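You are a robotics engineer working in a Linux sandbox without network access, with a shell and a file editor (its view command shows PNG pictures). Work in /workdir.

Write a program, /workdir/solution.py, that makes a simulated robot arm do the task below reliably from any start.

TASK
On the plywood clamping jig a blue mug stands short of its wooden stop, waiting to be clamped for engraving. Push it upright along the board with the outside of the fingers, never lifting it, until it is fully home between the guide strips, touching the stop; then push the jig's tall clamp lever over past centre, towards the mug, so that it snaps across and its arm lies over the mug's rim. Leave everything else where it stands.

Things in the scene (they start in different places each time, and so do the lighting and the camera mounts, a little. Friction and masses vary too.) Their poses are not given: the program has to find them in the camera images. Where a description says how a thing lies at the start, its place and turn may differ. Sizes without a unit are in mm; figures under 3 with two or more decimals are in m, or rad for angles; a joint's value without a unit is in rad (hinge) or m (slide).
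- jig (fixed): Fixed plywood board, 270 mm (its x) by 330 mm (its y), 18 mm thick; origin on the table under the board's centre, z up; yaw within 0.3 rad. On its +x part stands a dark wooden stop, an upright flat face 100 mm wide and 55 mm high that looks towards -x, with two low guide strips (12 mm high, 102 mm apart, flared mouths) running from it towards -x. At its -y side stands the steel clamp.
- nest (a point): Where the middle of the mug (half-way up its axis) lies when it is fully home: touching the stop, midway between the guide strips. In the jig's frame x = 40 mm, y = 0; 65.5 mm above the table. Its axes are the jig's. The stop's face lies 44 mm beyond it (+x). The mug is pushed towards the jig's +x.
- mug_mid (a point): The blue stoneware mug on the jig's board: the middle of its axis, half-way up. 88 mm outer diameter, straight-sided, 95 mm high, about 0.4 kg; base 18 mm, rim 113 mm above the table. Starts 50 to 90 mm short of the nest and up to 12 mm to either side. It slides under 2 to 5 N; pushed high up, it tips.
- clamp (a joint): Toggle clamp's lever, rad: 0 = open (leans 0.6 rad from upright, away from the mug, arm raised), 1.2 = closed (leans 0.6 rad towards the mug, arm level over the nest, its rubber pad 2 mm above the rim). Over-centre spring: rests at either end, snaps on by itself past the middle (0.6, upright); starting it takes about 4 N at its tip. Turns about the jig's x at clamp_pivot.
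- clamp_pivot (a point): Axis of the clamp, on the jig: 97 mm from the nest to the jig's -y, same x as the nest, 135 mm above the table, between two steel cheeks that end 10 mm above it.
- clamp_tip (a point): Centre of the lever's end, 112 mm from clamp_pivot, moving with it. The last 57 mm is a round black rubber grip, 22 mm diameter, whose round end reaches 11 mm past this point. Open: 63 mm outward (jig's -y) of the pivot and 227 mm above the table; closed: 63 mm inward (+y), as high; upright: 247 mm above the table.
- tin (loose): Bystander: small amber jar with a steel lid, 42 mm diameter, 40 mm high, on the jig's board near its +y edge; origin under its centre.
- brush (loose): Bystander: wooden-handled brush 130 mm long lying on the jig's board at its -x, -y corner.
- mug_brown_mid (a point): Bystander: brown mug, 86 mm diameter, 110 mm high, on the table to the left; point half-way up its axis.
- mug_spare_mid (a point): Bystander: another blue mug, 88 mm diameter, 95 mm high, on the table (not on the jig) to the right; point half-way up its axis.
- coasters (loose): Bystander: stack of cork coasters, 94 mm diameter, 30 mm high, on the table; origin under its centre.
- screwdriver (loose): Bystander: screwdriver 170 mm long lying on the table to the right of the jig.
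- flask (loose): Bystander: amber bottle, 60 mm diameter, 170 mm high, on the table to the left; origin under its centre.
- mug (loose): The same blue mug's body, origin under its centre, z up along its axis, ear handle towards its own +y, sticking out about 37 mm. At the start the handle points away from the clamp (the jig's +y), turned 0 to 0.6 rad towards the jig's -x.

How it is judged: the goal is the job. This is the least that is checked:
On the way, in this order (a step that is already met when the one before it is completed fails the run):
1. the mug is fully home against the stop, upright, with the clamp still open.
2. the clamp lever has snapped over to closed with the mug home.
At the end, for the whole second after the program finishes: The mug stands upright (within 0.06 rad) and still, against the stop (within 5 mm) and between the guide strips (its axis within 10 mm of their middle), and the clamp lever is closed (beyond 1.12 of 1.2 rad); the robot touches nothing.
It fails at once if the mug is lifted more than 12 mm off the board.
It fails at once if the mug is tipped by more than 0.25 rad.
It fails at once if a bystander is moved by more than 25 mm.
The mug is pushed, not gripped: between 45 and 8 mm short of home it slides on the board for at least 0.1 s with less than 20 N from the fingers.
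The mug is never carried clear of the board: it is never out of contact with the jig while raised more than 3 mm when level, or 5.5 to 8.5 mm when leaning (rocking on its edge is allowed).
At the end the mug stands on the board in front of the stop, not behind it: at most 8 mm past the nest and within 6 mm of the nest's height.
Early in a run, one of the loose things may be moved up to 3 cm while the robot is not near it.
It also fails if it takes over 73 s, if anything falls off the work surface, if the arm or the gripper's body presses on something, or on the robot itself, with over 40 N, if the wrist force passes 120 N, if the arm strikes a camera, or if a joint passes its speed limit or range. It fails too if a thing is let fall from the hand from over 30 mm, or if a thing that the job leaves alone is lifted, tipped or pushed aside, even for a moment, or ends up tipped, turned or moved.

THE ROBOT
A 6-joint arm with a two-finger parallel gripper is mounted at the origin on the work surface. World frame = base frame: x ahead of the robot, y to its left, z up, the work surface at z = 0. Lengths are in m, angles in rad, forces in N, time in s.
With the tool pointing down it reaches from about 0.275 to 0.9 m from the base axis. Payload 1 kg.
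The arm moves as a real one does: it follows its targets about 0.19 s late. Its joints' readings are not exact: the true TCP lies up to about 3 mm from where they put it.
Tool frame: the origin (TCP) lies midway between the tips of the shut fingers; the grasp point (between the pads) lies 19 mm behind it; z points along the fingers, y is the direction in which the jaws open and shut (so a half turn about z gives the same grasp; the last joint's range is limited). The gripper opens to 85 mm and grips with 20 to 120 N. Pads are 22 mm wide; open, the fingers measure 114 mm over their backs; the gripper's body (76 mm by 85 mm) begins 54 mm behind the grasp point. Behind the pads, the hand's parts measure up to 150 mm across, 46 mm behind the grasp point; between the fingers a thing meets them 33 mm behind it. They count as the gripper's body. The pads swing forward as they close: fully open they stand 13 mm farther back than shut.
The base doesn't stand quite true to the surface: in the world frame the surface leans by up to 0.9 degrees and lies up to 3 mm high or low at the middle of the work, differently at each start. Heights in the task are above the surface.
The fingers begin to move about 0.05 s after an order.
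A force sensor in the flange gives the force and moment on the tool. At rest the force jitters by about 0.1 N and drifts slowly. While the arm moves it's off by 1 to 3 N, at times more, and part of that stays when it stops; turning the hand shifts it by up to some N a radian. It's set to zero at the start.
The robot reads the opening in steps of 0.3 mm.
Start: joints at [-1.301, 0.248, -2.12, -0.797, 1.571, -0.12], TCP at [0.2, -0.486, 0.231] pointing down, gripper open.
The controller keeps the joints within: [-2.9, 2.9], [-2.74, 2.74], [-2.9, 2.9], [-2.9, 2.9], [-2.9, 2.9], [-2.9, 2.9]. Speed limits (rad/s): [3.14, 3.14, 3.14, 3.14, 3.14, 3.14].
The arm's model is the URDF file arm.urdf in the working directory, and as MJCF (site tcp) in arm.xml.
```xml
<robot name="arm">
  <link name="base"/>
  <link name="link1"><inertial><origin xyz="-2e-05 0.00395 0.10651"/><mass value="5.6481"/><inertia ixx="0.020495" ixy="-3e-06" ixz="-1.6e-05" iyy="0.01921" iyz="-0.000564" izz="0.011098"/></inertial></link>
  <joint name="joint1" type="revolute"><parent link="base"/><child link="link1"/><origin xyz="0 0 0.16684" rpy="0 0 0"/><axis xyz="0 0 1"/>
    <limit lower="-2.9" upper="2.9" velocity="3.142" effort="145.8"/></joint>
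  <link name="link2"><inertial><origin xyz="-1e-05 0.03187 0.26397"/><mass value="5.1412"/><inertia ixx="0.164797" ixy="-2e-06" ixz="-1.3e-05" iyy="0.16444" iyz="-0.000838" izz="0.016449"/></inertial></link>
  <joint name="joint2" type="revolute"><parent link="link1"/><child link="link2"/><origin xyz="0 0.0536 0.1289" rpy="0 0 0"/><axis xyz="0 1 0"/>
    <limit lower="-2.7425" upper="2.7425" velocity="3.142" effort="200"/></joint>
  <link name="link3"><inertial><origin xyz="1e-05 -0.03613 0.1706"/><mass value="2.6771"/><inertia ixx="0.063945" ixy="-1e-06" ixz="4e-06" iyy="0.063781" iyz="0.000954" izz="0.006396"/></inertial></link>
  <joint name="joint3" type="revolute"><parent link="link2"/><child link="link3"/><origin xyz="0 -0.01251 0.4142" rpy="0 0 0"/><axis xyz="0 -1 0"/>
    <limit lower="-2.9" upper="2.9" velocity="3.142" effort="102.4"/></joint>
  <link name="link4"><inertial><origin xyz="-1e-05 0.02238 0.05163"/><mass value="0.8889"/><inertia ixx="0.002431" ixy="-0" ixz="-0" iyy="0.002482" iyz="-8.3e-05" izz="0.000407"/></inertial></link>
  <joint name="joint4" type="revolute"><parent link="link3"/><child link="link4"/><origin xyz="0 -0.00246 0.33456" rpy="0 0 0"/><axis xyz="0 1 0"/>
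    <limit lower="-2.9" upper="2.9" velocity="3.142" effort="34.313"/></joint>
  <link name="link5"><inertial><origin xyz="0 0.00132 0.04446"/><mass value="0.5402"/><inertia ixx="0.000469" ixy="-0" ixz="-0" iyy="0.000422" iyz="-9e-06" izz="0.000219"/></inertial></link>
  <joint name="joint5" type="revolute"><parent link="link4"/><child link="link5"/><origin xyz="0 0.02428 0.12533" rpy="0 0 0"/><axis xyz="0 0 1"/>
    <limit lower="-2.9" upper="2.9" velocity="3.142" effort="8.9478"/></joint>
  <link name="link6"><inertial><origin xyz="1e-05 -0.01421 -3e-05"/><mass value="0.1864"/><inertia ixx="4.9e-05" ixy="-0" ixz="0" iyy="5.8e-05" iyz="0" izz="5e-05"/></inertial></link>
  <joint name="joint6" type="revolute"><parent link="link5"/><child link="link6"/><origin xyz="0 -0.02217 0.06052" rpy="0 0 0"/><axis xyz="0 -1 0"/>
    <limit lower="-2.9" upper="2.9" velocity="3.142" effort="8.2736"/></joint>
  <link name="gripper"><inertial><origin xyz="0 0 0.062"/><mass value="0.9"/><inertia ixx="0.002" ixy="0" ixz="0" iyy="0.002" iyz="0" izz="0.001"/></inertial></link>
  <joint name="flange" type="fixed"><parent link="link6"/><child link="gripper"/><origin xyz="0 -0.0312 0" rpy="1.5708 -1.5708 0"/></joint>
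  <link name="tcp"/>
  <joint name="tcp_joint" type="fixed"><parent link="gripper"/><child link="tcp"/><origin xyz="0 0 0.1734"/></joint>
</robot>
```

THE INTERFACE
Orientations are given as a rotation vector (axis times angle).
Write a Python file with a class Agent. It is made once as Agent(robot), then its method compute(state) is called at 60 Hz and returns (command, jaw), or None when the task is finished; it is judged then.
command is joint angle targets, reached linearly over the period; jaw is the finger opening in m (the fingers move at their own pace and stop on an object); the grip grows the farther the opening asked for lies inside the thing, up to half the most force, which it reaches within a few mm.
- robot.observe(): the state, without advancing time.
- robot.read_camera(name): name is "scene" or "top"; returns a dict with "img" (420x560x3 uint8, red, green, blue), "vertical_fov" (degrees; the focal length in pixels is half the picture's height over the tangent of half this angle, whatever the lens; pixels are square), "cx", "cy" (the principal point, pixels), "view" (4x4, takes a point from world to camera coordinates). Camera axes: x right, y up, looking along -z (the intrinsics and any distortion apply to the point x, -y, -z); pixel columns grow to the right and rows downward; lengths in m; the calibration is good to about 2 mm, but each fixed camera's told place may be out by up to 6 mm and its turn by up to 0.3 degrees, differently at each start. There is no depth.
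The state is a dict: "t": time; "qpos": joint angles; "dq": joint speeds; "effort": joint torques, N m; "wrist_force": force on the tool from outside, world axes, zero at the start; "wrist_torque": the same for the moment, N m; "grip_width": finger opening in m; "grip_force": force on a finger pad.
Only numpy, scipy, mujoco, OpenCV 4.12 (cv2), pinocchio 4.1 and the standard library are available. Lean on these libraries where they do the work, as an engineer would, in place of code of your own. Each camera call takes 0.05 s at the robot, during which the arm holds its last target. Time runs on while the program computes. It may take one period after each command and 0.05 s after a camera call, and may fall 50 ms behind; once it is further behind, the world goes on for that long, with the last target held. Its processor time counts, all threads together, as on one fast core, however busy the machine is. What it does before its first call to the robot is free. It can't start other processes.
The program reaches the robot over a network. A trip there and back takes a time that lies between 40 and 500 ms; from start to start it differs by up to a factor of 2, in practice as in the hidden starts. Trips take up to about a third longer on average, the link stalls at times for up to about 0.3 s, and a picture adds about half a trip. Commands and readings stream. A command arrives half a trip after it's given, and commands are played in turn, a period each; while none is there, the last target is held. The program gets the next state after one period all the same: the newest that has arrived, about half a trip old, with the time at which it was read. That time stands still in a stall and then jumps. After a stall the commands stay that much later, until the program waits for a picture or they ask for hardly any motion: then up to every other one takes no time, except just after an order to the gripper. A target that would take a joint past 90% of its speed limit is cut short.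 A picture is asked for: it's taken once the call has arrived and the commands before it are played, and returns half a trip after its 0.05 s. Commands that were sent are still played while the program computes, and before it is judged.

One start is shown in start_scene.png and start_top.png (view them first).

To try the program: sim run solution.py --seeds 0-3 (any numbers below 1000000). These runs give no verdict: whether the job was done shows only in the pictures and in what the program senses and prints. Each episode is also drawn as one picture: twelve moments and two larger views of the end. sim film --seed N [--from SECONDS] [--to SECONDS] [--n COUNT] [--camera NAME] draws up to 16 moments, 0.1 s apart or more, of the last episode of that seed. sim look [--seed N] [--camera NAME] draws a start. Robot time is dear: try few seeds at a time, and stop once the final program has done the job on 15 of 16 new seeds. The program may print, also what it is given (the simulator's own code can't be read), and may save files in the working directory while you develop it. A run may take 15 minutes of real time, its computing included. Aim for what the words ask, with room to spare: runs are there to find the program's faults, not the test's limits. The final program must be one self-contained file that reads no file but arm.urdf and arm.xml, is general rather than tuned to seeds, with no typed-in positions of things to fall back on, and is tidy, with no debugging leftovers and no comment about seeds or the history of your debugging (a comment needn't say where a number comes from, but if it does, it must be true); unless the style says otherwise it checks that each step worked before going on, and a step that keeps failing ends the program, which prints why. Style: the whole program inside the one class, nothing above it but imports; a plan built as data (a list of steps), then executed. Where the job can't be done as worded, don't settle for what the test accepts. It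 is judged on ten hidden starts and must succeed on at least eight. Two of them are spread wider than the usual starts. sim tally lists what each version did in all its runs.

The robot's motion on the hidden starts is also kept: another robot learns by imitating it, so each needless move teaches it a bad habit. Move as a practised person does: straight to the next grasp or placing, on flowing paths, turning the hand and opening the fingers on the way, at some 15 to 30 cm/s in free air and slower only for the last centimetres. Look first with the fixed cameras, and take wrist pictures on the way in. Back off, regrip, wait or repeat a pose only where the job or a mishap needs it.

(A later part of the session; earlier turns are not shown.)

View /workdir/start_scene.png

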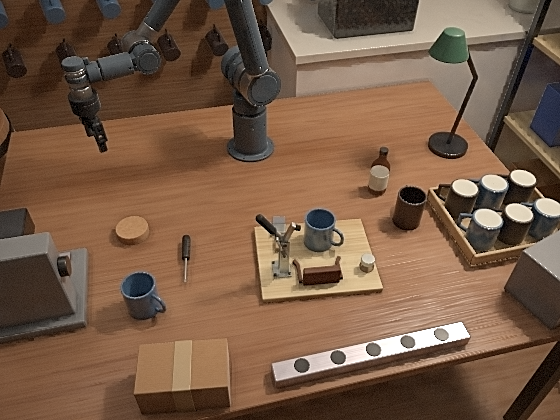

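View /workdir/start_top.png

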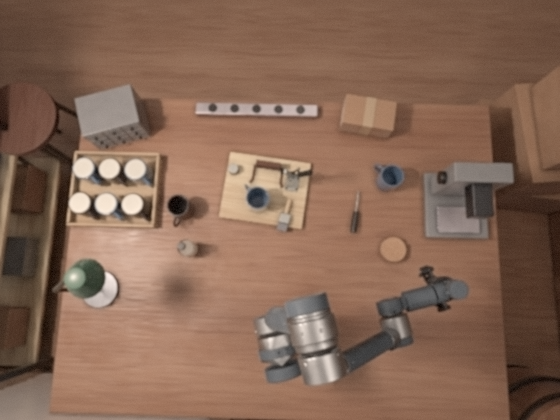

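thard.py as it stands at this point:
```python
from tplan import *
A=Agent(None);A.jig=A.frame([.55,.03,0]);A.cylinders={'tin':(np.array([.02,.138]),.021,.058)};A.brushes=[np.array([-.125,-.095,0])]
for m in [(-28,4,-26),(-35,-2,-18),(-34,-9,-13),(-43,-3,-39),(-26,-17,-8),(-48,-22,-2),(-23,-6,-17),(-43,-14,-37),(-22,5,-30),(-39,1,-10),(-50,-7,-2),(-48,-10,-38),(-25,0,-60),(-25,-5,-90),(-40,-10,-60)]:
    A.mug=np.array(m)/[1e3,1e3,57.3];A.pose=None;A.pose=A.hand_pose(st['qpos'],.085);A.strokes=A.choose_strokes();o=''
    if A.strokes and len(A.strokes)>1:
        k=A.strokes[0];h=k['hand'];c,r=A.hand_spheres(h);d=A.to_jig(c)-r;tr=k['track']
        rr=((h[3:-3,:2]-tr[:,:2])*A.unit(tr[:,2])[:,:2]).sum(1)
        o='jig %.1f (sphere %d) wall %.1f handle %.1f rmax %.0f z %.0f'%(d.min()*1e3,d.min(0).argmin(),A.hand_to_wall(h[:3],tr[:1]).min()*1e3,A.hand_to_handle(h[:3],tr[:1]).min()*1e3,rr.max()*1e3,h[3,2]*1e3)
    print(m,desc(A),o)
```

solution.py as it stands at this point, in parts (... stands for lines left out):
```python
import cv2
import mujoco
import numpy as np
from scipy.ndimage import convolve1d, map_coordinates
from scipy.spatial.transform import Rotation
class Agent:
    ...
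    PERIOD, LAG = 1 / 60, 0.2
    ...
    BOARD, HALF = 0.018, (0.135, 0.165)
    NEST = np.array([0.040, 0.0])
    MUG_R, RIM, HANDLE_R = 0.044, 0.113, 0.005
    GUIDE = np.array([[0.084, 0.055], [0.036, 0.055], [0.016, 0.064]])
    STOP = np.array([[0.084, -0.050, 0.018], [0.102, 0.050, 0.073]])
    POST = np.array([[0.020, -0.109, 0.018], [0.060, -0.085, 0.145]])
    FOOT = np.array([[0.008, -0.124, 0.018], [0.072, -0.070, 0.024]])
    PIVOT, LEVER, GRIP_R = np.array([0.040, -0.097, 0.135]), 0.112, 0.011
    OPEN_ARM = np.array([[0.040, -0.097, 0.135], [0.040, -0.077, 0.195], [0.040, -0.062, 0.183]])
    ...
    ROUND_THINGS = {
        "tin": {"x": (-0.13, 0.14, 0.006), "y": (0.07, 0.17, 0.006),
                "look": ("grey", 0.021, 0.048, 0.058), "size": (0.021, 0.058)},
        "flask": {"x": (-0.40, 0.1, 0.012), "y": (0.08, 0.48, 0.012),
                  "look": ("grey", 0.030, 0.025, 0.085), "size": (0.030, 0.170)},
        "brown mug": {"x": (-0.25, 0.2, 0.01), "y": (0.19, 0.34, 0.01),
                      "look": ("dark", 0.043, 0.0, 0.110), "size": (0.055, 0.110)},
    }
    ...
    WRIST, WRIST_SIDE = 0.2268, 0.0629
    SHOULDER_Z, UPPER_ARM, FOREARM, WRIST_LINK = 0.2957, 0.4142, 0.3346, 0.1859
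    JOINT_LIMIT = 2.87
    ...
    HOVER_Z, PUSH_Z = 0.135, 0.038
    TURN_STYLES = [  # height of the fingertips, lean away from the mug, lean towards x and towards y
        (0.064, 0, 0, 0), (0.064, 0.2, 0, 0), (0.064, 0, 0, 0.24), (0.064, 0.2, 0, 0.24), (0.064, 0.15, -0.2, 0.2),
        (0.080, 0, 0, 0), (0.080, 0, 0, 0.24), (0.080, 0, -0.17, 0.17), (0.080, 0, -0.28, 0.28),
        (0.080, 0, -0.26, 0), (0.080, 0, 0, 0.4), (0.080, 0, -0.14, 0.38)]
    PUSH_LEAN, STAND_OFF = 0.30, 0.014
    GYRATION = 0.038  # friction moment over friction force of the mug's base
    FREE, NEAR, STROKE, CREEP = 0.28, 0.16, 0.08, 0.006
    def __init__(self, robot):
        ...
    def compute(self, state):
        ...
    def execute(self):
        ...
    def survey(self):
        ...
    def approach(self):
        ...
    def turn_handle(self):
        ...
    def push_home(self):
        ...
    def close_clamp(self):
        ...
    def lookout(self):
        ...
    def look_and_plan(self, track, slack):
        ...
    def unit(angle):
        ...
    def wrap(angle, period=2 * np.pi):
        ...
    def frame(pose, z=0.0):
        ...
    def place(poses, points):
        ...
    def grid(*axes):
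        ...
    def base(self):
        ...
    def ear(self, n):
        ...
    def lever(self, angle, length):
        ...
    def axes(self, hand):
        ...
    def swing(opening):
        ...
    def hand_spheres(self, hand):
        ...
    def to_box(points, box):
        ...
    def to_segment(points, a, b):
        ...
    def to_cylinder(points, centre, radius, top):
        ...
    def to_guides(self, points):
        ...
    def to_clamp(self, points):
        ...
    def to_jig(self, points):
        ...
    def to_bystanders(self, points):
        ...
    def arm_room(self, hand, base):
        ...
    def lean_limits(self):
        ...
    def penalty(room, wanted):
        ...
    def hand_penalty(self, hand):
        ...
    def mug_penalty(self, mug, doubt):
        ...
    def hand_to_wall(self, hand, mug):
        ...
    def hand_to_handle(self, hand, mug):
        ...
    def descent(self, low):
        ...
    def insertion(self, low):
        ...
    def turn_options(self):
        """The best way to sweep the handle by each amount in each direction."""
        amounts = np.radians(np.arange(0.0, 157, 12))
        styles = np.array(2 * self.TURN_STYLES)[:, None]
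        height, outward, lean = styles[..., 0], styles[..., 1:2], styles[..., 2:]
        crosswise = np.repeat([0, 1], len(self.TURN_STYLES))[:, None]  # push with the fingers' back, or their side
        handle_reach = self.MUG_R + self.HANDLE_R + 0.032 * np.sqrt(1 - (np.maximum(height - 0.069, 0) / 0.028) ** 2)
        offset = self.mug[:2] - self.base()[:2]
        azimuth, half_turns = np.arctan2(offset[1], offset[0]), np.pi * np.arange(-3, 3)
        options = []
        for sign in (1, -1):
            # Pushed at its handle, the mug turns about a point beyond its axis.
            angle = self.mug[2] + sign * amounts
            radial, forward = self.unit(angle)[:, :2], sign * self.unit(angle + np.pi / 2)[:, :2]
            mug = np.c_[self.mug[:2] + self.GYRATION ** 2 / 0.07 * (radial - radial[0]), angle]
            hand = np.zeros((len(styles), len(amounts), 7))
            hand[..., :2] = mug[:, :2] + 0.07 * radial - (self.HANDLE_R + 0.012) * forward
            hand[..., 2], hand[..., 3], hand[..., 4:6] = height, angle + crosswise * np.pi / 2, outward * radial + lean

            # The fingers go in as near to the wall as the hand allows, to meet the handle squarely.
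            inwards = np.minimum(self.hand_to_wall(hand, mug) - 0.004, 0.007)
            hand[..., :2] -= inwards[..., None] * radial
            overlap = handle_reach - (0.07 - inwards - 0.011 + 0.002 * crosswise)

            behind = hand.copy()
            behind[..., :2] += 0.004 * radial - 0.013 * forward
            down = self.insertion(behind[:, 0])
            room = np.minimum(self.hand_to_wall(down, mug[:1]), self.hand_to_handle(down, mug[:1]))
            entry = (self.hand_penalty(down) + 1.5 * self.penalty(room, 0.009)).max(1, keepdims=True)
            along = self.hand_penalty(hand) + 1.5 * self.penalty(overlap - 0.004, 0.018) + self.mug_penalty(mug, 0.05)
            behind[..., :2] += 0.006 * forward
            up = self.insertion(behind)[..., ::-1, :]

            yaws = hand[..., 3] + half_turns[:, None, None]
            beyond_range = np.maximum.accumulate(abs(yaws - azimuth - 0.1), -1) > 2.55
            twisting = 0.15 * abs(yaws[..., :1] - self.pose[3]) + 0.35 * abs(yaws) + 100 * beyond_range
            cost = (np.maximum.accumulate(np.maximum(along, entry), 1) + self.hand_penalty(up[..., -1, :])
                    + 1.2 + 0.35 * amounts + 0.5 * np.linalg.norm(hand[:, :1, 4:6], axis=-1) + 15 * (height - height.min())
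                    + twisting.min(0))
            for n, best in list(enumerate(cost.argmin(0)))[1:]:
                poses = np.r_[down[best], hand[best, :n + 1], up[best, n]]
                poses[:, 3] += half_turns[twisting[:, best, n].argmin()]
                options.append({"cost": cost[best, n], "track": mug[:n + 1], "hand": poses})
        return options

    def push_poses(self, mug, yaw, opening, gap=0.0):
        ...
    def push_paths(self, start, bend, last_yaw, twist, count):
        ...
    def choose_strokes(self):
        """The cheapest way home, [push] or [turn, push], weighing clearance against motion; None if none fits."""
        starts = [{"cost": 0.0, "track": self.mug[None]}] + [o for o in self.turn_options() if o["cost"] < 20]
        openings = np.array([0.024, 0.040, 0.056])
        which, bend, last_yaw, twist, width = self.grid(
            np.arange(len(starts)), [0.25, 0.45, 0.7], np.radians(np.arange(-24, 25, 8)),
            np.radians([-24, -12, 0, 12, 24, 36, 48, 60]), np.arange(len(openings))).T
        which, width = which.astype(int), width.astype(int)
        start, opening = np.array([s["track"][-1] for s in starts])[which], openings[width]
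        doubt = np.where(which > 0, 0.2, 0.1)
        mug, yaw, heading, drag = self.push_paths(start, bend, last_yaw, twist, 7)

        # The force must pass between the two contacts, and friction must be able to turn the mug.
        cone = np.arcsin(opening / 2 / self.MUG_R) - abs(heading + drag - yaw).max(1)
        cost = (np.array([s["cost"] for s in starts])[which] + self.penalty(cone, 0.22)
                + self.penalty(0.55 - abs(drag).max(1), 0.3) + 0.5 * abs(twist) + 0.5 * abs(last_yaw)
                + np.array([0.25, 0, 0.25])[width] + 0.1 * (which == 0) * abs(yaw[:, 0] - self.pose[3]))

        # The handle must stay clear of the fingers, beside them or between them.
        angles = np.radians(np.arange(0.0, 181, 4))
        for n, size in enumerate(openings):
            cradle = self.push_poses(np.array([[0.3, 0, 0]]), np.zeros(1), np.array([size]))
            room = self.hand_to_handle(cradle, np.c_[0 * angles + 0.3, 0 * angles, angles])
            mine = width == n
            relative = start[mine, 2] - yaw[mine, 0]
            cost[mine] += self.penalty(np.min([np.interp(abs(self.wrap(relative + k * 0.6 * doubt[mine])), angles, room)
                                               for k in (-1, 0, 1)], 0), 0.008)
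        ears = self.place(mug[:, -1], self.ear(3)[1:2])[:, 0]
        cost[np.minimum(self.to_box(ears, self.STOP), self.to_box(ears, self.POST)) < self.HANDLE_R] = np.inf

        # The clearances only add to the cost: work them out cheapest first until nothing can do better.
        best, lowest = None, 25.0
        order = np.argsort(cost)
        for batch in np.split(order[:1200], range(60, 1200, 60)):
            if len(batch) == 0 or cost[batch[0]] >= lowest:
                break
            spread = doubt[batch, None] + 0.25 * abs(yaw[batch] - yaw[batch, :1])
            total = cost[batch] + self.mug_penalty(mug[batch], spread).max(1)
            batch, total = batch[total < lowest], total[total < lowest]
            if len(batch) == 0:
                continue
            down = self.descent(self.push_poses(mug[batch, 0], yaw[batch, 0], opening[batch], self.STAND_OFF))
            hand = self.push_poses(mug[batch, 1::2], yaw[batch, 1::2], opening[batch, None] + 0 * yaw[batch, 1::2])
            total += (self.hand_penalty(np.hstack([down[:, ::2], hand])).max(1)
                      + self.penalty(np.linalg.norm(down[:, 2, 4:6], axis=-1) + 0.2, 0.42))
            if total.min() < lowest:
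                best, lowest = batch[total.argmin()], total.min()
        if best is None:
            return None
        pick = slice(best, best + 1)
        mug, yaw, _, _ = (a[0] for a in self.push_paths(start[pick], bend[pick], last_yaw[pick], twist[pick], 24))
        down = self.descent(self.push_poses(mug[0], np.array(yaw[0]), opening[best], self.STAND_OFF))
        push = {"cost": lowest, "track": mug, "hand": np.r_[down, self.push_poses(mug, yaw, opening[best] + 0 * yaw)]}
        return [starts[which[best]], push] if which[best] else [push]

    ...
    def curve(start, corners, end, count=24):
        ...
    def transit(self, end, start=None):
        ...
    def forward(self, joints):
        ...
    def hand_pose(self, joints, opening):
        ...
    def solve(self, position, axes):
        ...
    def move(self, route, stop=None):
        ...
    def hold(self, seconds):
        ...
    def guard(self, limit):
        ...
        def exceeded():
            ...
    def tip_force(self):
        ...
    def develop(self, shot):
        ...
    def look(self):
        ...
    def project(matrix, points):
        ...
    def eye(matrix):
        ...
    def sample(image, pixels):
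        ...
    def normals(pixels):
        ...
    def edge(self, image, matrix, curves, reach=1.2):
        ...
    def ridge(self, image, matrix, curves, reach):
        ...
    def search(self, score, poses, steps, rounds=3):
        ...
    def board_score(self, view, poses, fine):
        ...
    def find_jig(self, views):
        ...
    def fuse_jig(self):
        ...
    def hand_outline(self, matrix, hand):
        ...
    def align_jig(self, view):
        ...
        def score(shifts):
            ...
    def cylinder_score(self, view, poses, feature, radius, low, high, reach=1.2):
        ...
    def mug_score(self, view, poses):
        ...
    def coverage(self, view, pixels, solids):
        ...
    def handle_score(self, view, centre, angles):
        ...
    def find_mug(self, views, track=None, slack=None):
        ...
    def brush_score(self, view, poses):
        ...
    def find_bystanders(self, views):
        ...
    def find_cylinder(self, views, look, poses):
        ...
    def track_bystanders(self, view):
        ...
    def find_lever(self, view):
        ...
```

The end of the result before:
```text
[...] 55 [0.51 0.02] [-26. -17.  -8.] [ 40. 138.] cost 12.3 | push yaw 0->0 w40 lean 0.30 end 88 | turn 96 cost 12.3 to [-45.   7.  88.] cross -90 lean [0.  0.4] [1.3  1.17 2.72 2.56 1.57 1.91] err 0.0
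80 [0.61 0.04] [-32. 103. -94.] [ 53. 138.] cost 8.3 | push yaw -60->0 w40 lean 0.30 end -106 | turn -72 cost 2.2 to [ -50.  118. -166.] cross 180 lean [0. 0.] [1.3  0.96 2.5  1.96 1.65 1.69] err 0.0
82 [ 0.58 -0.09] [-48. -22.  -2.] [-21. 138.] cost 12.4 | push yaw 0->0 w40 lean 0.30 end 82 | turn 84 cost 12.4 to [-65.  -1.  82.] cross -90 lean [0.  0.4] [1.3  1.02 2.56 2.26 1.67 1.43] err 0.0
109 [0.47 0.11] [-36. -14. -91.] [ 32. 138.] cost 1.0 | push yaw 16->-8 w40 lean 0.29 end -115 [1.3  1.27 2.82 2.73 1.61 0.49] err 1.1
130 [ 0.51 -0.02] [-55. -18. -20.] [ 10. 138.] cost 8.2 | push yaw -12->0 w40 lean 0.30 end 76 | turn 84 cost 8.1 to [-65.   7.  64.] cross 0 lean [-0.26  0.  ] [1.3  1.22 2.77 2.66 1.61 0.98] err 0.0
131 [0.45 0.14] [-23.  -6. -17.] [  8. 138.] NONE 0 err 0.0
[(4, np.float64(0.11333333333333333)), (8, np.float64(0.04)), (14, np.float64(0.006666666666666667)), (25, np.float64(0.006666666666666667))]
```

```bash
cd /workdir; python - <<'E'
s=open('solution.py').read()
def rep(a,b,n=1):
    global s
    assert a in s,a
    s=s.replace(a,b)
rep("(np.maximum.accumulate(np.maximum(along, entry), 1) + self.hand_penalty(up[..., -1, :])","(np.maximum(np.maximum.accumulate(np.maximum(along, entry), 1), self.hand_penalty(up[..., 1:, :]).max(-1))")
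rep('o["cost"] < 20','o["cost"] < 28');rep("None, 25.0","None, 32.0")
open('solution.py','w').write(s)
E
python thard.py | cut -c1-230; sed -n 1,470p solution.py; awk 'length>120{print FILENAME":"FNR": "length}' solution.py
```

```text
(-28, 4, -26) cost 7.8 | push yaw 8->-16 w40 lean 0.30 end -74 | turn -24 cost 5.0 to [-33.  -3. -50.] cross 0 lean [-0.14  0.38] jig 7.6 (sphere 32) wall 11.6 handle 14.7 rmax 76 z 80
(-35, -2, -18) cost 7.9 | push yaw 16->-8 w40 lean 0.30 end -78 | turn -36 cost 5.3 to [-42. -12. -54.] cross 0 lean [-0.14  0.38] jig 8.4 (sphere 36) wall 12.6 handle 15.2 rmax 76 z 80
(-34, -9, -13) cost 11.4 | push yaw 8->-16 w40 lean 0.30 end -73 | turn -36 cost 8.0 to [-41. -20. -49.] cross 0 lean [-0.14  0.38] jig 4.2 (sphere 36) wall 13.1 handle 15.6 rmax 75 z 80
(-43, -3, -39) cost 6.2 | push yaw 8->-16 w40 lean 0.30 end -75 | turn -12 cost 3.3 to [-46.  -6. -51.] cross 0 lean [0.  0.4] jig 9.0 (sphere 32) wall 12.4 handle 15.2 rmax 73 z 80
(-26, -17, -8) cost 11.7 | push yaw 0->0 w40 lean 0.30 end 88 | turn 96 cost 11.7 to [-46.   6.  88.] cross -90 lean [0.  0.4] jig 6.0 (sphere 36) wall 3.2 handle 6.8 rmax 72 z 80
(-48, -22, -2) cost 12.7 | push yaw 0->0 w40 lean 0.30 end 82 | turn 84 cost 12.7 to [-66.  -1.  82.] cross -90 lean [0.  0.4] jig 4.2 (sphere 33) wall 4.4 handle 6.7 rmax 71 z 80
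(-23, -6, -17) cost 22.4 | push yaw -8->-8 w40 lean 0.30 end 79 | turn 96 cost 22.3 to [-39.  20.  79.] cross -90 lean [0.  0.4] jig 2.7 (sphere 33) wall 1.4 handle 6.8 rmax 73 z 80
(-43, -14, -37) cost 7.4 | push yaw 8->-16 w40 lean 0.30 end -73 | turn -12 cost 4.1 to [-46. -17. -49.] cross 0 lean [0.  0.4] jig 2.0 (sphere 32) wall 12.7 handle 15.3 rmax 72 z 80
(-22, 5, -30) cost 8.0 | push yaw 16->-8 w56 lean 0.30 end -78 | turn -24 cost 5.2 to [-28.  -1. -54.] cross 0 lean [-0.14  0.38] jig 5.3 (sphere 32) wall 11.1 handle 14.6 rmax 76 z 80
(-39, 1, -10) cost 7.6 | push yaw 0->0 w40 lean 0.30 end -118 | turn -108 cost 7.5 to [ -69.  -14. -118.] cross 0 lean [-0.28  0.28] jig 10.2 (sphere 33) wall 10.4 handle 14.3 rmax 78 z 80
(-50, -7, -2) cost 5.7 | push yaw 0->0 w40 lean 0.30 end 82 | turn 84 cost 5.7 to [-68.  14.  82.] cross -90 lean [0.  0.4] jig 18.2 (sphere 33) wall 4.4 handle 6.7 rmax 71 z 80
(-48, -10, -38) cost 6.1 | push yaw 16->-8 w40 lean 0.30 end -74 | turn -12 cost 3.2 to [-51. -13. -50.] cross 0 lean [0.  0.4] jig 8.7 (sphere 32) wall 12.6 handle 15.2 rmax 73 z 80
(-25, 0, -60) cost 1.6 | push yaw 4->-8 w40 lean 0.30 end -72 
(-25, -5, -90) cost 1.3 | push yaw 8->-16 w40 lean 0.30 end -114 
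(-40, -10, -60) cost 1.7 | push yaw 12->0 w40 lean 0.30 end -72 
import cv2
import mujoco
import numpy as np
from scipy.ndimage import convolve1d, map_coordinates
from scipy.spatial.transform import Rotation


class Agent:
    """Pushes the mug home on the jig and closes the clamp.

    All planning is in the jig's frame. A mug pose is (x, y, direction of the handle). A hand pose is
    (x, y, z of the fingertips, yaw, lean towards x, lean towards y, opening).

    The mug is moved by two kinds of stroke. A turn sweeps the handle round with the shut fingers, if
    it would otherwise be in the way. A push drives the mug home ahead of the sides of the slightly
    parted fingers, whose two points of contact steer it.
    """

    PERIOD, LAG = 1 / 60, 0.2

    # The jig, the mug and the clamp
    BOARD, HALF = 0.018, (0.135, 0.165)
    NEST = np.array([0.040, 0.0])
    MUG_R, RIM, HANDLE_R = 0.044, 0.113, 0.005
    GUIDE = np.array([[0.084, 0.055], [0.036, 0.055], [0.016, 0.064]])
    STOP = np.array([[0.084, -0.050, 0.018], [0.102, 0.050, 0.073]])
    POST = np.array([[0.020, -0.109, 0.018], [0.060, -0.085, 0.145]])
    FOOT = np.array([[0.008, -0.124, 0.018], [0.072, -0.070, 0.024]])
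    PIVOT, LEVER, GRIP_R = np.array([0.040, -0.097, 0.135]), 0.112, 0.011
    OPEN_ARM = np.array([[0.040, -0.097, 0.135], [0.040, -0.077, 0.195], [0.040, -0.062, 0.183]])

    # Bystanders: where to search, the part to look for (feature, radius, heights), and the radius and height to avoid
    ROUND_THINGS = {
        "tin": {"x": (-0.13, 0.14, 0.006), "y": (0.07, 0.17, 0.006),
                "look": ("grey", 0.021, 0.048, 0.058), "size": (0.021, 0.058)},
        "flask": {"x": (-0.40, 0.1, 0.012), "y": (0.08, 0.48, 0.012),
                  "look": ("grey", 0.030, 0.025, 0.085), "size": (0.030, 0.170)},
        "brown mug": {"x": (-0.25, 0.2, 0.01), "y": (0.19, 0.34, 0.01),
                      "look": ("dark", 0.043, 0.0, 0.110), "size": (0.055, 0.110)},
    }

    # The arm: how far the wrist lies behind the TCP and beside the arm's plane, and the lengths that lead to it
    WRIST, WRIST_SIDE = 0.2268, 0.0629
    SHOULDER_Z, UPPER_ARM, FOREARM, WRIST_LINK = 0.2957, 0.4142, 0.3346, 0.1859
    JOINT_LIMIT = 2.87

    # The strokes
    HOVER_Z, PUSH_Z = 0.135, 0.038
    TURN_STYLES = [  # height of the fingertips, lean away from the mug, lean towards x and towards y
        (0.064, 0, 0, 0), (0.064, 0.2, 0, 0), (0.064, 0, 0, 0.24), (0.064, 0.2, 0, 0.24), (0.064, 0.15, -0.2, 0.2),
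        (0.080, 0, 0, 0), (0.080, 0, 0, 0.24), (0.080, 0, -0.17, 0.17), (0.080, 0, -0.28, 0.28),
        (0.080, 0, -0.26, 0), (0.080, 0, 0, 0.4), (0.080, 0, -0.14, 0.38)]
    PUSH_LEAN, STAND_OFF = 0.30, 0.014
    GYRATION = 0.038  # friction moment over friction force of the mug's base
    FREE, NEAR, STROKE, CREEP = 0.28, 0.16, 0.08, 0.006

    def __init__(self, robot):
        cv2.setNumThreads(1)
        self.robot = robot
        self.model = mujoco.MjModel.from_xml_path("arm.xml")
        self.data = mujoco.MjData(self.model)
        self.state = self.joints = self.pose = None
        self.jig = self.fits = self.mug = self.strokes = None
        self.cylinders, self.brushes = {}, []
        self.field_corner, self.field_step = np.array([-0.12, -0.26, 0.0]), 0.003
        cells = self.field_corner + self.field_step * np.moveaxis(np.indices((104, 140, 116)), 0, -1)
        self.field = np.min([self.to_clamp(cells), self.to_box(cells, self.STOP), self.to_guides(cells)], 0)
        self.leans = self.lean_limits()
        self.plan = [
            {"name": "find the jig and the mug", "do": self.survey, "tries": 3},
            {"name": "bring the hand behind the mug", "do": self.approach, "tries": 3},
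            {"name": "turn the handle out of the way", "do": self.turn_handle, "tries": 4, "back": 1},
            {"name": "push the mug home", "do": self.push_home, "tries": 3, "back": 2},
            {"name": "close the clamp", "do": self.close_clamp, "tries": 3},
        ]
        self.commands = self.execute()

    def compute(self, state):
        self.state = state
        return next(self.commands, None)

    def execute(self):
        """Run the plan. Each step yields commands, checks its result and returns a fault or None."""
        failures = [0] * len(self.plan)
        index = 0
        while index < len(self.plan):
            step = self.plan[index]
            fault = yield from step["do"]()
            if fault is None:
                index += 1
                continue
            failures[index] += 1
            print(f"{step['name']}: {fault}")
            if failures[index] >= step["tries"]:
                print(f"Giving up: could not {step['name']}.")
                return
            index -= step.get("back", 0)
        print("The mug is home and the clamp is closed.")

    # ------------------------------------------------------------------ the steps

    def survey(self):
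        views = {name: self.develop(self.robot.read_camera(name)) for name in ("top", "scene")}
        self.fits, quality = self.find_jig(views)
        if quality < 0.35:
            return "the board is not to be seen"
        for name, view in views.items():
            view["jig"] = view["world"] @ self.frame(self.fits[name]["pose"])
        self.jig = self.fuse_jig()
        self.mug = self.find_mug(views)
        if self.mug is None:
            return "no mug is to be seen on the board"
        self.find_bystanders(views)
        self.joints = np.array(self.state["qpos"])
        self.pose = self.hand_pose(self.joints, self.state["grip_width"])
        self.strokes = self.choose_strokes()
        yield self.joints, self.pose[6]

    def approach(self):
        """Stop where the scene camera has both the hand and the mug in view, and plan from what it shows."""
        yield from self.move(self.transit(self.lookout()))
        return (yield from self.look_and_plan(self.mug[None], 0.08))

    def turn_handle(self):
        if len(self.strokes) == 1:
            return None
        turn, push = self.strokes
        hand = turn["hand"]
        speeds = [self.NEAR] * 3 + [self.STROKE] * (len(hand) - 6) + [self.NEAR] * 3
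        route = self.transit(hand[0]) + list(zip(hand, speeds)) + self.transit(push["hand"][0], hand[-1])
        if (yield from self.move(route, self.guard(lambda: 20))):
            yield from self.move(self.transit(self.lookout()))
        fault = yield from self.look_and_plan(turn["track"], 0.3)
        return fault or ("the handle is still in the way" if len(self.strokes) > 1 else None)

    def push_home(self):
        push = self.strokes[0]
        hand, home, ahead = push["hand"], push["hand"][-1], np.eye(7)[0]
        slow = home[0] - 0.004
        route = [(p, self.NEAR) for p in hand[:3]]
        route += [(p, min(self.STROKE, 0.012 + 0.6 * np.linalg.norm((home - p)[:2]))) for p in hand[3:] if p[0] < slow]
        route += [(home - 0.004 * ahead, 0.015)] * int(hand[2, 0] < slow) + [(home + 0.014 * ahead, self.CREEP)]
        stopped = yield from self.move(route, self.guard(lambda: 3 if self.pose[0] > slow else 9))
        beyond = self.hand_pose(self.state["qpos"], self.pose[6])[0] - home[0]
        yield from self.move([(self.pose - 0.02 * np.r_[self.unit(self.pose[3]), 0, 0, 0, 0], 0.1)])
        found = self.find_mug({"scene": self.look()}, push["track"], 0.3)
        if found is None:
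            self.mug, self.strokes = push["track"][-1] + [min(beyond, 0), 0, 0], None
            return "the mug is lost from view"
        self.mug, miss = found, found[:2] - self.NEST
        print(f"Pushed: the mug is seen {1e3 * miss[0]:+.1f}, {1e3 * miss[1]:+.1f} mm from the nest; "
              f"the hand stopped {1e3 * beyond:+.1f} mm from where the stop was expected.")
        if stopped and miss[0] > -0.003 and abs(miss[1]) < 0.009:
            return None
        self.strokes = self.choose_strokes()
        return "the mug is not against the stop"

    def close_clamp(self):
        """Push the lever's end past centre with the side of the shut fingers.

        The fingers rise a little faster than the grip does, so that friction helps the lever over.
        """
        angles = np.linspace(0, 0.85, 12)
        sweep = np.zeros((len(angles), 7))
        sweep[:, :3] = self.lever(angles, np.full(len(angles), self.LEVER))
        sweep[:, 1] -= self.GRIP_R + 0.012
        sweep[:, 2] -= np.interp(angles, [0, 0.6], [0.024, 0.011])
        sweep[:, 3] = np.pi / 2 if self.pose[3] > 0 else -np.pi / 2
        sweep[:, 5] = -0.1
        start = sweep[0] - [0, 0.014, 0.008, 0, 0, 0, 0]
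        if self.pose[2] < self.PIVOT[2]:
            aside = min(self.pose[0], -0.04)
            corners = [[aside - 0.035, self.pose[1], 0.19], [aside - 0.04, start[1] - 0.05, 0.21]]
        else:
            corners = [[self.pose[0] - 0.08, self.pose[1], 0.27], [start[0] - 0.08, start[1] - 0.04, 0.25]]
        path = self.curve(self.pose, corners + [start[:3] - [0, 0.03, 0.012]], start)
        clear = sweep[-1] + [0, -0.015, 0.02, 0, 0, 0, 0]
        route = [(p, self.FREE) for p in path[:-4]] + [(p, 0.1) for p in [*path[-4:], *sweep, clear]]
        yield from self.move(route, self.guard(lambda: 25))
        angle = self.find_lever(self.look())
        if angle < 1.1:
            yield from self.hold(0.5)
            angle = self.find_lever(self.look())
        print(f"The lever is seen at {angle:.2f} rad.")
        return None if angle >= 1.1 else "the lever has not snapped over"

    def lookout(self):
        """The hand pose for looking: over the start of the push, or behind the mug on the way to a turn."""
        pose = np.zeros(7) if self.strokes is None else self.strokes[0]["hand"][0]
        if self.strokes is None or pose[0] > self.mug[0] - 0.03 and len(self.strokes) > 1:
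            return np.r_[self.mug[:2] - [0.05, 0.02], self.HOVER_Z + 0.01, np.clip(pose[3], -0.9, 0.5), 0, 0, 0]
        return pose

    def look_and_plan(self, track, slack):
        yield from self.hold(self.LAG)
        view = self.look()
        self.align_jig(view)
        found = self.find_mug({"scene": view}, track, slack)
        if found is None:
            self.mug, self.strokes = track[-1], None
            return "the mug is lost from view"
        self.mug = found
        self.track_bystanders(view)
        self.strokes = self.choose_strokes()
        print(f"The mug is at {1e3 * found[0]:.0f}, {1e3 * found[1]:.0f} mm, its handle at {np.degrees(found[2]):.0f} deg.")
        return "there is no room to push the mug" if self.strokes is None else None

    # ------------------------------------------------------------------ geometry

    @staticmethod
    def unit(angle):
        """Horizontal unit vectors."""
        return np.stack([np.cos(angle), np.sin(angle), np.zeros_like(angle)], -1)

    @staticmethod
    def wrap(angle, period=2 * np.pi):
        return (angle + period / 2) % period - period / 2

    @staticmethod
    def frame(pose, z=0.0):
        """4x4 transform of a planar pose (x, y, yaw)."""
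        c, s = np.cos(pose[2]), np.sin(pose[2])
        return np.array([[c, -s, 0, pose[0]], [s, c, 0, pose[1]], [0, 0, 1, z], [0, 0, 0, 1]])

    @staticmethod
    def place(poses, points):
        """Points (n, 3) carried by each of the planar poses (..., 3): (..., n, 3)."""
        c, s = np.cos(poses[..., 2:]), np.sin(poses[..., 2:])
        x, y, z = points.T
        return np.stack([poses[..., :1] + c * x - s * y, poses[..., 1:2] + s * x + c * y, z + 0 * c], -1)

    @staticmethod
    def grid(*axes):
        return np.stack(np.meshgrid(*axes, indexing="ij"), -1).reshape(-1, len(axes))

    def base(self):
        return -self.jig[:3, :3].T @ self.jig[:3, 3]

    def ear(self, n):
        """Centre line of the handle in the mug's frame, the handle along +x."""
        a = np.linspace(-1.35, 1.35, n)
        return np.c_[self.MUG_R + 0.032 * np.cos(a) ** 0.7, 0 * a, self.BOARD + 0.051 + 0.028 * np.sin(a)]

    def lever(self, angle, length):
        """Points of the clamp lever at a distance from its pivot."""
        lean = np.asarray(angle) - 0.6
        return self.PIVOT + np.asarray(length)[..., None] * np.stack([0 * lean, np.sin(lean), np.cos(lean)], -1)

    def axes(self, hand):
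        """Tool orientation matrices of hand poses."""
        flat = hand.reshape(-1, 7)
        down = np.stack([self.unit(flat[:, 3]), self.unit(flat[:, 3] - np.pi / 2), 0 * flat[:, :3] - [0, 0, 1]], -1)
        lean = Rotation.from_rotvec(np.c_[-flat[:, 5], flat[:, 4], 0 * flat[:, 4]]).as_matrix()
        return (lean @ down).reshape(*hand.shape[:-1], 3, 3)

    @staticmethod
    def swing(opening):
        """How far the fingertips stand behind the TCP."""
        return 0.0572 - np.sqrt(0.0575 ** 2 - (opening / 2 - 0.0057) ** 2)

    def hand_spheres(self, hand):
        """Centres and radii of spheres that fill the hand; the first eight are the fingertips."""
        # x, y when shut, share of the finger's travel, distance behind the tips, radius (mm)
        quarter = np.array([[5, 6, 1, 6, 6], [4.5, 7, 1, 20, 7], [6.5, 9, 1, 34, 7], [13.5, 8, 1, 45, 6],
                            [6, 25, 1, 51, 8], [13.5, 10, 0.6, 66, 6], [4, 41, 0.5, 70, 9], [4, 56, 0.2, 89, 10],
                            [18, 24, 0, 98, 17]])
        parts = (quarter[:, None] * [[i, j, j, 1, 1] for i in (1, -1) for j in (1, -1)]).reshape(-1, 5)
        parts = np.r_[parts, [[0, 0, 0, s, 40] for s in (125, 160, 195, 230)]]
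        x, y, share, behind, radii = parts.T
        sideways = y / 1e3 + share * hand[..., 6:] / 2
        local = np.stack([x / 1e3 + 0 * sideways, sideways, 0 * sideways - behind / 1e3], -1)
        return hand[..., None, :3] + local @ np.swapaxes(self.axes(hand), -1, -2), radii / 1e3

    # ------------------------------------------------------------------ clearances

    @staticmethod
    def to_box(points, box):
        d = np.abs(points - box.mean(0)) - (box[1] - box[0]) / 2
        return np.linalg.norm(np.maximum(d, 0), axis=-1) + np.minimum(d.max(-1), 0)

    @staticmethod
    def to_segment(points, a, b):
        t = np.clip((points - a) @ (b - a) / ((b - a) @ (b - a)), 0, 1)
        return np.linalg.norm(points - a - t[..., None] * (b - a), axis=-1)

    @staticmethod
    def to_cylinder(points, centre, radius, top):
        side = np.sqrt((points[..., 0] - centre[..., 0]) ** 2 + (points[..., 1] - centre[..., 1]) ** 2) - radius
        above = points[..., 2] - top
        return np.sqrt(np.maximum(side, 0) ** 2 + np.maximum(above, 0) ** 2) + np.minimum(np.maximum(side, above), 0)

    def to_guides(self, points):
        mirrored = np.concatenate([points[..., :1], abs(points[..., 1:2]), points[..., 2:]], -1)
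        line = np.c_[self.GUIDE, np.full(3, self.BOARD + 0.008)]
        return np.minimum(self.to_segment(mirrored, *line[:2]), self.to_segment(mirrored, *line[1:])) - 0.004

    def to_clamp(self, points):
        return np.min([self.to_box(points, self.POST), self.to_box(points, self.FOOT),
                       self.to_segment(points, *self.OPEN_ARM[:2]) - 0.009,
                       self.to_segment(points, *self.OPEN_ARM[1:]) - 0.009,
                       self.to_segment(points, self.PIVOT, self.lever(0.0, self.LEVER)) - self.GRIP_R], 0)

    def to_jig(self, points):
        cells = np.moveaxis((points - self.field_corner) / self.field_step, -1, 0)
        return map_coordinates(self.field, cells, order=1, mode="nearest")

    def to_bystanders(self, points):
        distances = [np.full(points.shape[:-1], 1.0)]
        distances += [self.to_cylinder(points, *cylinder) for cylinder in self.cylinders.values()]
        z = self.BOARD + 0.008
        for brush in self.brushes:
            for y, end in ((-0.010, 0.026), (0.010, 0.026), (0.0, 0.090)):
                ends = self.place(brush, np.array([[-0.026, y, z], [end, y, z]]))
                distances.append(self.to_segment(points, *ends) - 0.009)
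        return np.min(distances, 0)

    def arm_room(self, hand, base):
        """Points along the link behind the wrist, and the room left before the arm folds up against its base."""
        tool = self.axes(hand)[..., 2]
        wrist = hand[..., :3] - self.WRIST * tool - base
        azimuth = (np.arctan2(wrist[..., 1], wrist[..., 0])
                   - np.arcsin(self.WRIST_SIDE / np.linalg.norm(wrist[..., :2], axis=-1)))
        link = np.cross(tool, self.unit(azimuth + np.pi / 2))
        link *= self.WRIST_LINK / np.linalg.norm(link, axis=-1, keepdims=True)
        out, up = ((wrist - link) * self.unit(azimuth)).sum(-1), (wrist - link)[..., 2] - self.SHOULDER_Z
        upper, fore = self.UPPER_ARM, self.FOREARM
        elbow = np.arccos(np.clip((out ** 2 + up ** 2 - upper ** 2 - fore ** 2) / (2 * upper * fore), -1, 1))
        shoulder = np.arctan2(out, up) - np.arctan2(fore * np.sin(elbow), upper + fore * np.cos(elbow))
        pitch = shoulder + elbow - np.arccos(link[..., 2] / self.WRIST_LINK)
        room = np.minimum(out - 0.1, 0.2 * (self.JOINT_LIMIT - np.maximum(elbow, pitch)))
        return (base + wrist)[..., None, :] - link[..., None, :] * np.array([[1 / 3], [2 / 3], [1]]), room

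    def lean_limits(self):
        """How far the pushing hand may lean back, by its distance from the base."""
        distances, leans = np.arange(0.28, 0.5, 0.004), np.linspace(0, self.PUSH_LEAN, 31)
        hand = np.zeros((len(distances), len(leans), 7))
        hand[..., 0], hand[..., 2], hand[..., 4] = distances[:, None], self.PUSH_Z, -leans
        room = self.arm_room(self.descent(hand), np.zeros(3))[1].min(-1)
        return distances, (leans * (room > 0.011)).max(1)

    @staticmethod
    def penalty(room, wanted):
        """Zero with the room wanted, 1 with two thirds of it, 9 at touching."""
        return (3 * np.maximum(0, 1 - room / wanted)) ** 2

    def hand_penalty(self, hand):
        """Per hand pose: for coming near anything but the mug."""
        centres, radii = self.hand_spheres(hand)
        jig = self.to_jig(centres) - radii
        link, room = self.arm_room(hand, self.base())
        loose = np.minimum((self.to_bystanders(centres) - radii).min(-1), self.to_bystanders(link).min(-1) - 0.045)
        return 2 * self.penalty(jig.min(-1), 0.011) + 1.5 * self.penalty(loose, 0.016) + self.penalty(room, 0.012)

    def mug_penalty(self, mug, doubt):
        """Per mug pose, its handle's direction in doubt: for coming near anything or the board's edge."""
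        foot = self.place(mug, np.array([[0, 0, self.BOARD + 0.006]]))[..., 0, :]
        ears = np.concatenate([self.place(mug + k * np.multiply.outer(doubt + 0 * mug[..., 2], [0, 0, 1]), self.ear(5))
                               for k in (-1, 0, 1)], -2)
        jig = np.minimum(self.to_box(ears, self.STOP), self.to_box(ears, self.POST)).min(-1) - self.HANDLE_R
        loose = np.minimum(self.to_bystanders(ears).min(-1) - self.HANDLE_R, self.to_bystanders(foot) - self.MUG_R)
        edge = (self.HALF - abs(mug[..., :2])).min(-1) - 0.025
        return (self.penalty(jig, 0.008) + 1.5 * self.penalty(loose, 0.014) + self.penalty(edge, 0.02)
                + 0.5 * self.penalty(self.to_guides(foot) - self.MUG_R, 0.007))

    def hand_to_wall(self, hand, mug):
        centres, radii = self.hand_spheres(hand)
        return (self.to_cylinder(centres, mug[..., None, :2], self.MUG_R, self.RIM) - radii).min(-1)

    def hand_to_handle(self, hand, mug):
        centres, radii = self.hand_spheres(hand)
        distances = np.linalg.norm(centres[..., None, :] - self.place(mug, self.ear(9))[..., None, :, :], axis=-1)
        return (distances.min(-1) - radii).min(-1) - self.HANDLE_R

    # ------------------------------------------------------------------ planning

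    def descent(self, low):
        """Hand poses from above the rim straight down to the given ones, taking up the lean on the way."""
        poses = np.stack([low, low, low], -2)
        poses[..., 2] += np.multiply.outer(self.HOVER_Z - low[..., 2], [1, 0.5, 0])
        poses[..., 4:6] *= [[0.3], [0.6], [1]]
        return poses

    def insertion(self, low):
        """Hand poses from above the rim down to the given ones, along the fingers."""
        poses = np.stack([low, low, low], -2)
        rise = np.multiply.outer(self.HOVER_Z - low[..., 2], [1, 0.5, 0])
        poses[..., :2] += rise[..., None] * poses[..., 4:6]
        poses[..., 2] += rise
        return poses

    def turn_options(self):
        """The best way to sweep the handle by each amount in each direction."""
        amounts = np.radians(np.arange(0.0, 157, 12))
        styles = np.array(2 * self.TURN_STYLES)[:, None]
        height, outward, lean = styles[..., 0], styles[..., 1:2], styles[..., 2:]
        crosswise = np.repeat([0, 1], len(self.TURN_STYLES))[:, None]  # push with the fingers' back, or their side
        handle_reach = self.MUG_R + self.HANDLE_R + 0.032 * np.sqrt(1 - (np.maximum(height - 0.069, 0) / 0.028) ** 2)
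        offset = self.mug[:2] - self.base()[:2]
        azimuth, half_turns = np.arctan2(offset[1], offset[0]), np.pi * np.arange(-3, 3)
        options = []
        for sign in (1, -1):
            # Pushed at its handle, the mug turns about a point beyond its axis.
            angle = self.mug[2] + sign * amounts
            radial, forward = self.unit(angle)[:, :2], sign * self.unit(angle + np.pi / 2)[:, :2]
            mug = np.c_[self.mug[:2] + self.GYRATION ** 2 / 0.07 * (radial - radial[0]), angle]
            hand = np.zeros((len(styles), len(amounts), 7))
            hand[..., :2] = mug[:, :2] + 0.07 * radial - (self.HANDLE_R + 0.012) * forward
            hand[..., 2], hand[..., 3], hand[..., 4:6] = height, angle + crosswise * np.pi / 2, outward * radial + lean

            # The fingers go in as near to the wall as the hand allows, to meet the handle squarely.
            inwards = np.minimum(self.hand_to_wall(hand, mug) - 0.004, 0.007)
            hand[..., :2] -= inwards[..., None] * radial
            overlap = handle_reach - (0.07 - inwards - 0.011 + 0.002 * crosswise)

            behind = hand.copy()
            behind[..., :2] += 0.004 * radial - 0.013 * forward
            down = self.insertion(behind[:, 0])
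            room = np.minimum(self.hand_to_wall(down, mug[:1]), self.hand_to_handle(down, mug[:1]))
            entry = (self.hand_penalty(down) + 1.5 * self.penalty(room, 0.009)).max(1, keepdims=True)
            along = self.hand_penalty(hand) + 1.5 * self.penalty(overlap - 0.004, 0.018) + self.mug_penalty(mug, 0.05)
            behind[..., :2] += 0.006 * forward
            up = self.insertion(behind)[..., ::-1, :]

            yaws = hand[..., 3] + half_turns[:, None, None]
            beyond_range = np.maximum.accumulate(abs(yaws - azimuth - 0.1), -1) > 2.55
            twisting = 0.15 * abs(yaws[..., :1] - self.pose[3]) + 0.35 * abs(yaws) + 100 * beyond_range
            cost = (np.maximum(np.maximum.accumulate(np.maximum(along, entry), 1), self.hand_penalty(up[..., 1:, :]).max(-1))
                    + 1.2 + 0.35 * amounts + 0.5 * np.linalg.norm(hand[:, :1, 4:6], axis=-1) + 15 * (height - height.min())
                    + twisting.min(0))
            for n, best in list(enumerate(cost.argmin(0)))[1:]:
                poses = np.r_[down[best], hand[best, :n + 1], up[best, n]]
                poses[:, 3] += half_turns[twisting[:, best, n].argmin()]
                options.append({"cost": cost[best, n], "track": mug[:n + 1], "hand": poses})
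        return options

    def push_poses(self, mug, yaw, opening, gap=0.0):
        """Hand poses that cradle the mug, leaning back so that the tips touch first as far as the base allows."""
        facing = self.unit(yaw)[..., :2]
        reach = 0.0105 + gap + np.sqrt(self.MUG_R ** 2 - (opening / 2) ** 2)
        distance = np.linalg.norm(mug[..., :2] - reach[..., None] * facing - self.base()[:2], axis=-1)
        lean = np.interp(distance, *self.leans)
        reach = reach + np.maximum(0, 0.0085 - 0.040 * lean)
        hand = np.zeros((*yaw.shape, 7))
        hand[..., :2], hand[..., 4:6] = mug[..., :2] - reach[..., None] * facing, -lean[..., None] * facing
        hand[..., 2], hand[..., 3], hand[..., 6] = self.PUSH_Z, yaw, opening
        return hand

    def push_paths(self, start, bend, last_yaw, twist, count):
        """Mug poses, hand yaws and the direction of the force needed, on curves that end square to the stop."""
        t = np.linspace(0, 1, count)[:, None]
        first = start[:, None, :2]
        # A mug that is already between the guides need not be centred as well.
        last = self.NEST + [0, 1] * np.clip(first, -0.005, 0.005) * np.clip(first[..., :1] / 0.02, 0, 1)
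        corner = last + (1 - bend[:, None, None]) * (first - last) * [1, 0]
        centre = (1 - t) ** 2 * first + 2 * t * (1 - t) * corner + t ** 2 * last
        velocity = 2 * (1 - t) * (corner - first) + 2 * t * (last - corner) + [0.01, 0]
        turned = twist[:, None] * (1 - (1 - t.T) ** 1.3)
        rate = twist[:, None] * 1.3 * (1 - t.T) ** 0.3 / np.maximum(np.linalg.norm(velocity, axis=-1), 1e-3)
        drag = np.arctan(rate * self.GYRATION ** 2 / self.MUG_R)
        heading = np.arctan2(velocity[..., 1], velocity[..., 0])
        return np.dstack([centre, start[:, 2:] + turned]), (last_yaw - twist)[:, None] + turned, heading, drag

    def choose_strokes(self):
        """The cheapest way home, [push] or [turn, push], weighing clearance against motion; None if none fits."""
        starts = [{"cost": 0.0, "track": self.mug[None]}] + [o for o in self.turn_options() if o["cost"] < 28]
        openings = np.array([0.024, 0.040, 0.056])
        which, bend, last_yaw, twist, width = self.grid(
            np.arange(len(starts)), [0.25, 0.45, 0.7], np.radians(np.arange(-24, 25, 8)),
            np.radians([-24, -12, 0, 12, 24, 36, 48, 60]), np.arange(len(openings))).T
        which, width = which.astype(int), width.astype(int)
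solution.py:205: 124
solution.py:427: 125
solution.py:428: 123
solution.py:610: 122
solution.py:678: 122
solution.py:733: 122
solution.py:734: 123
solution.py:765: 122
```

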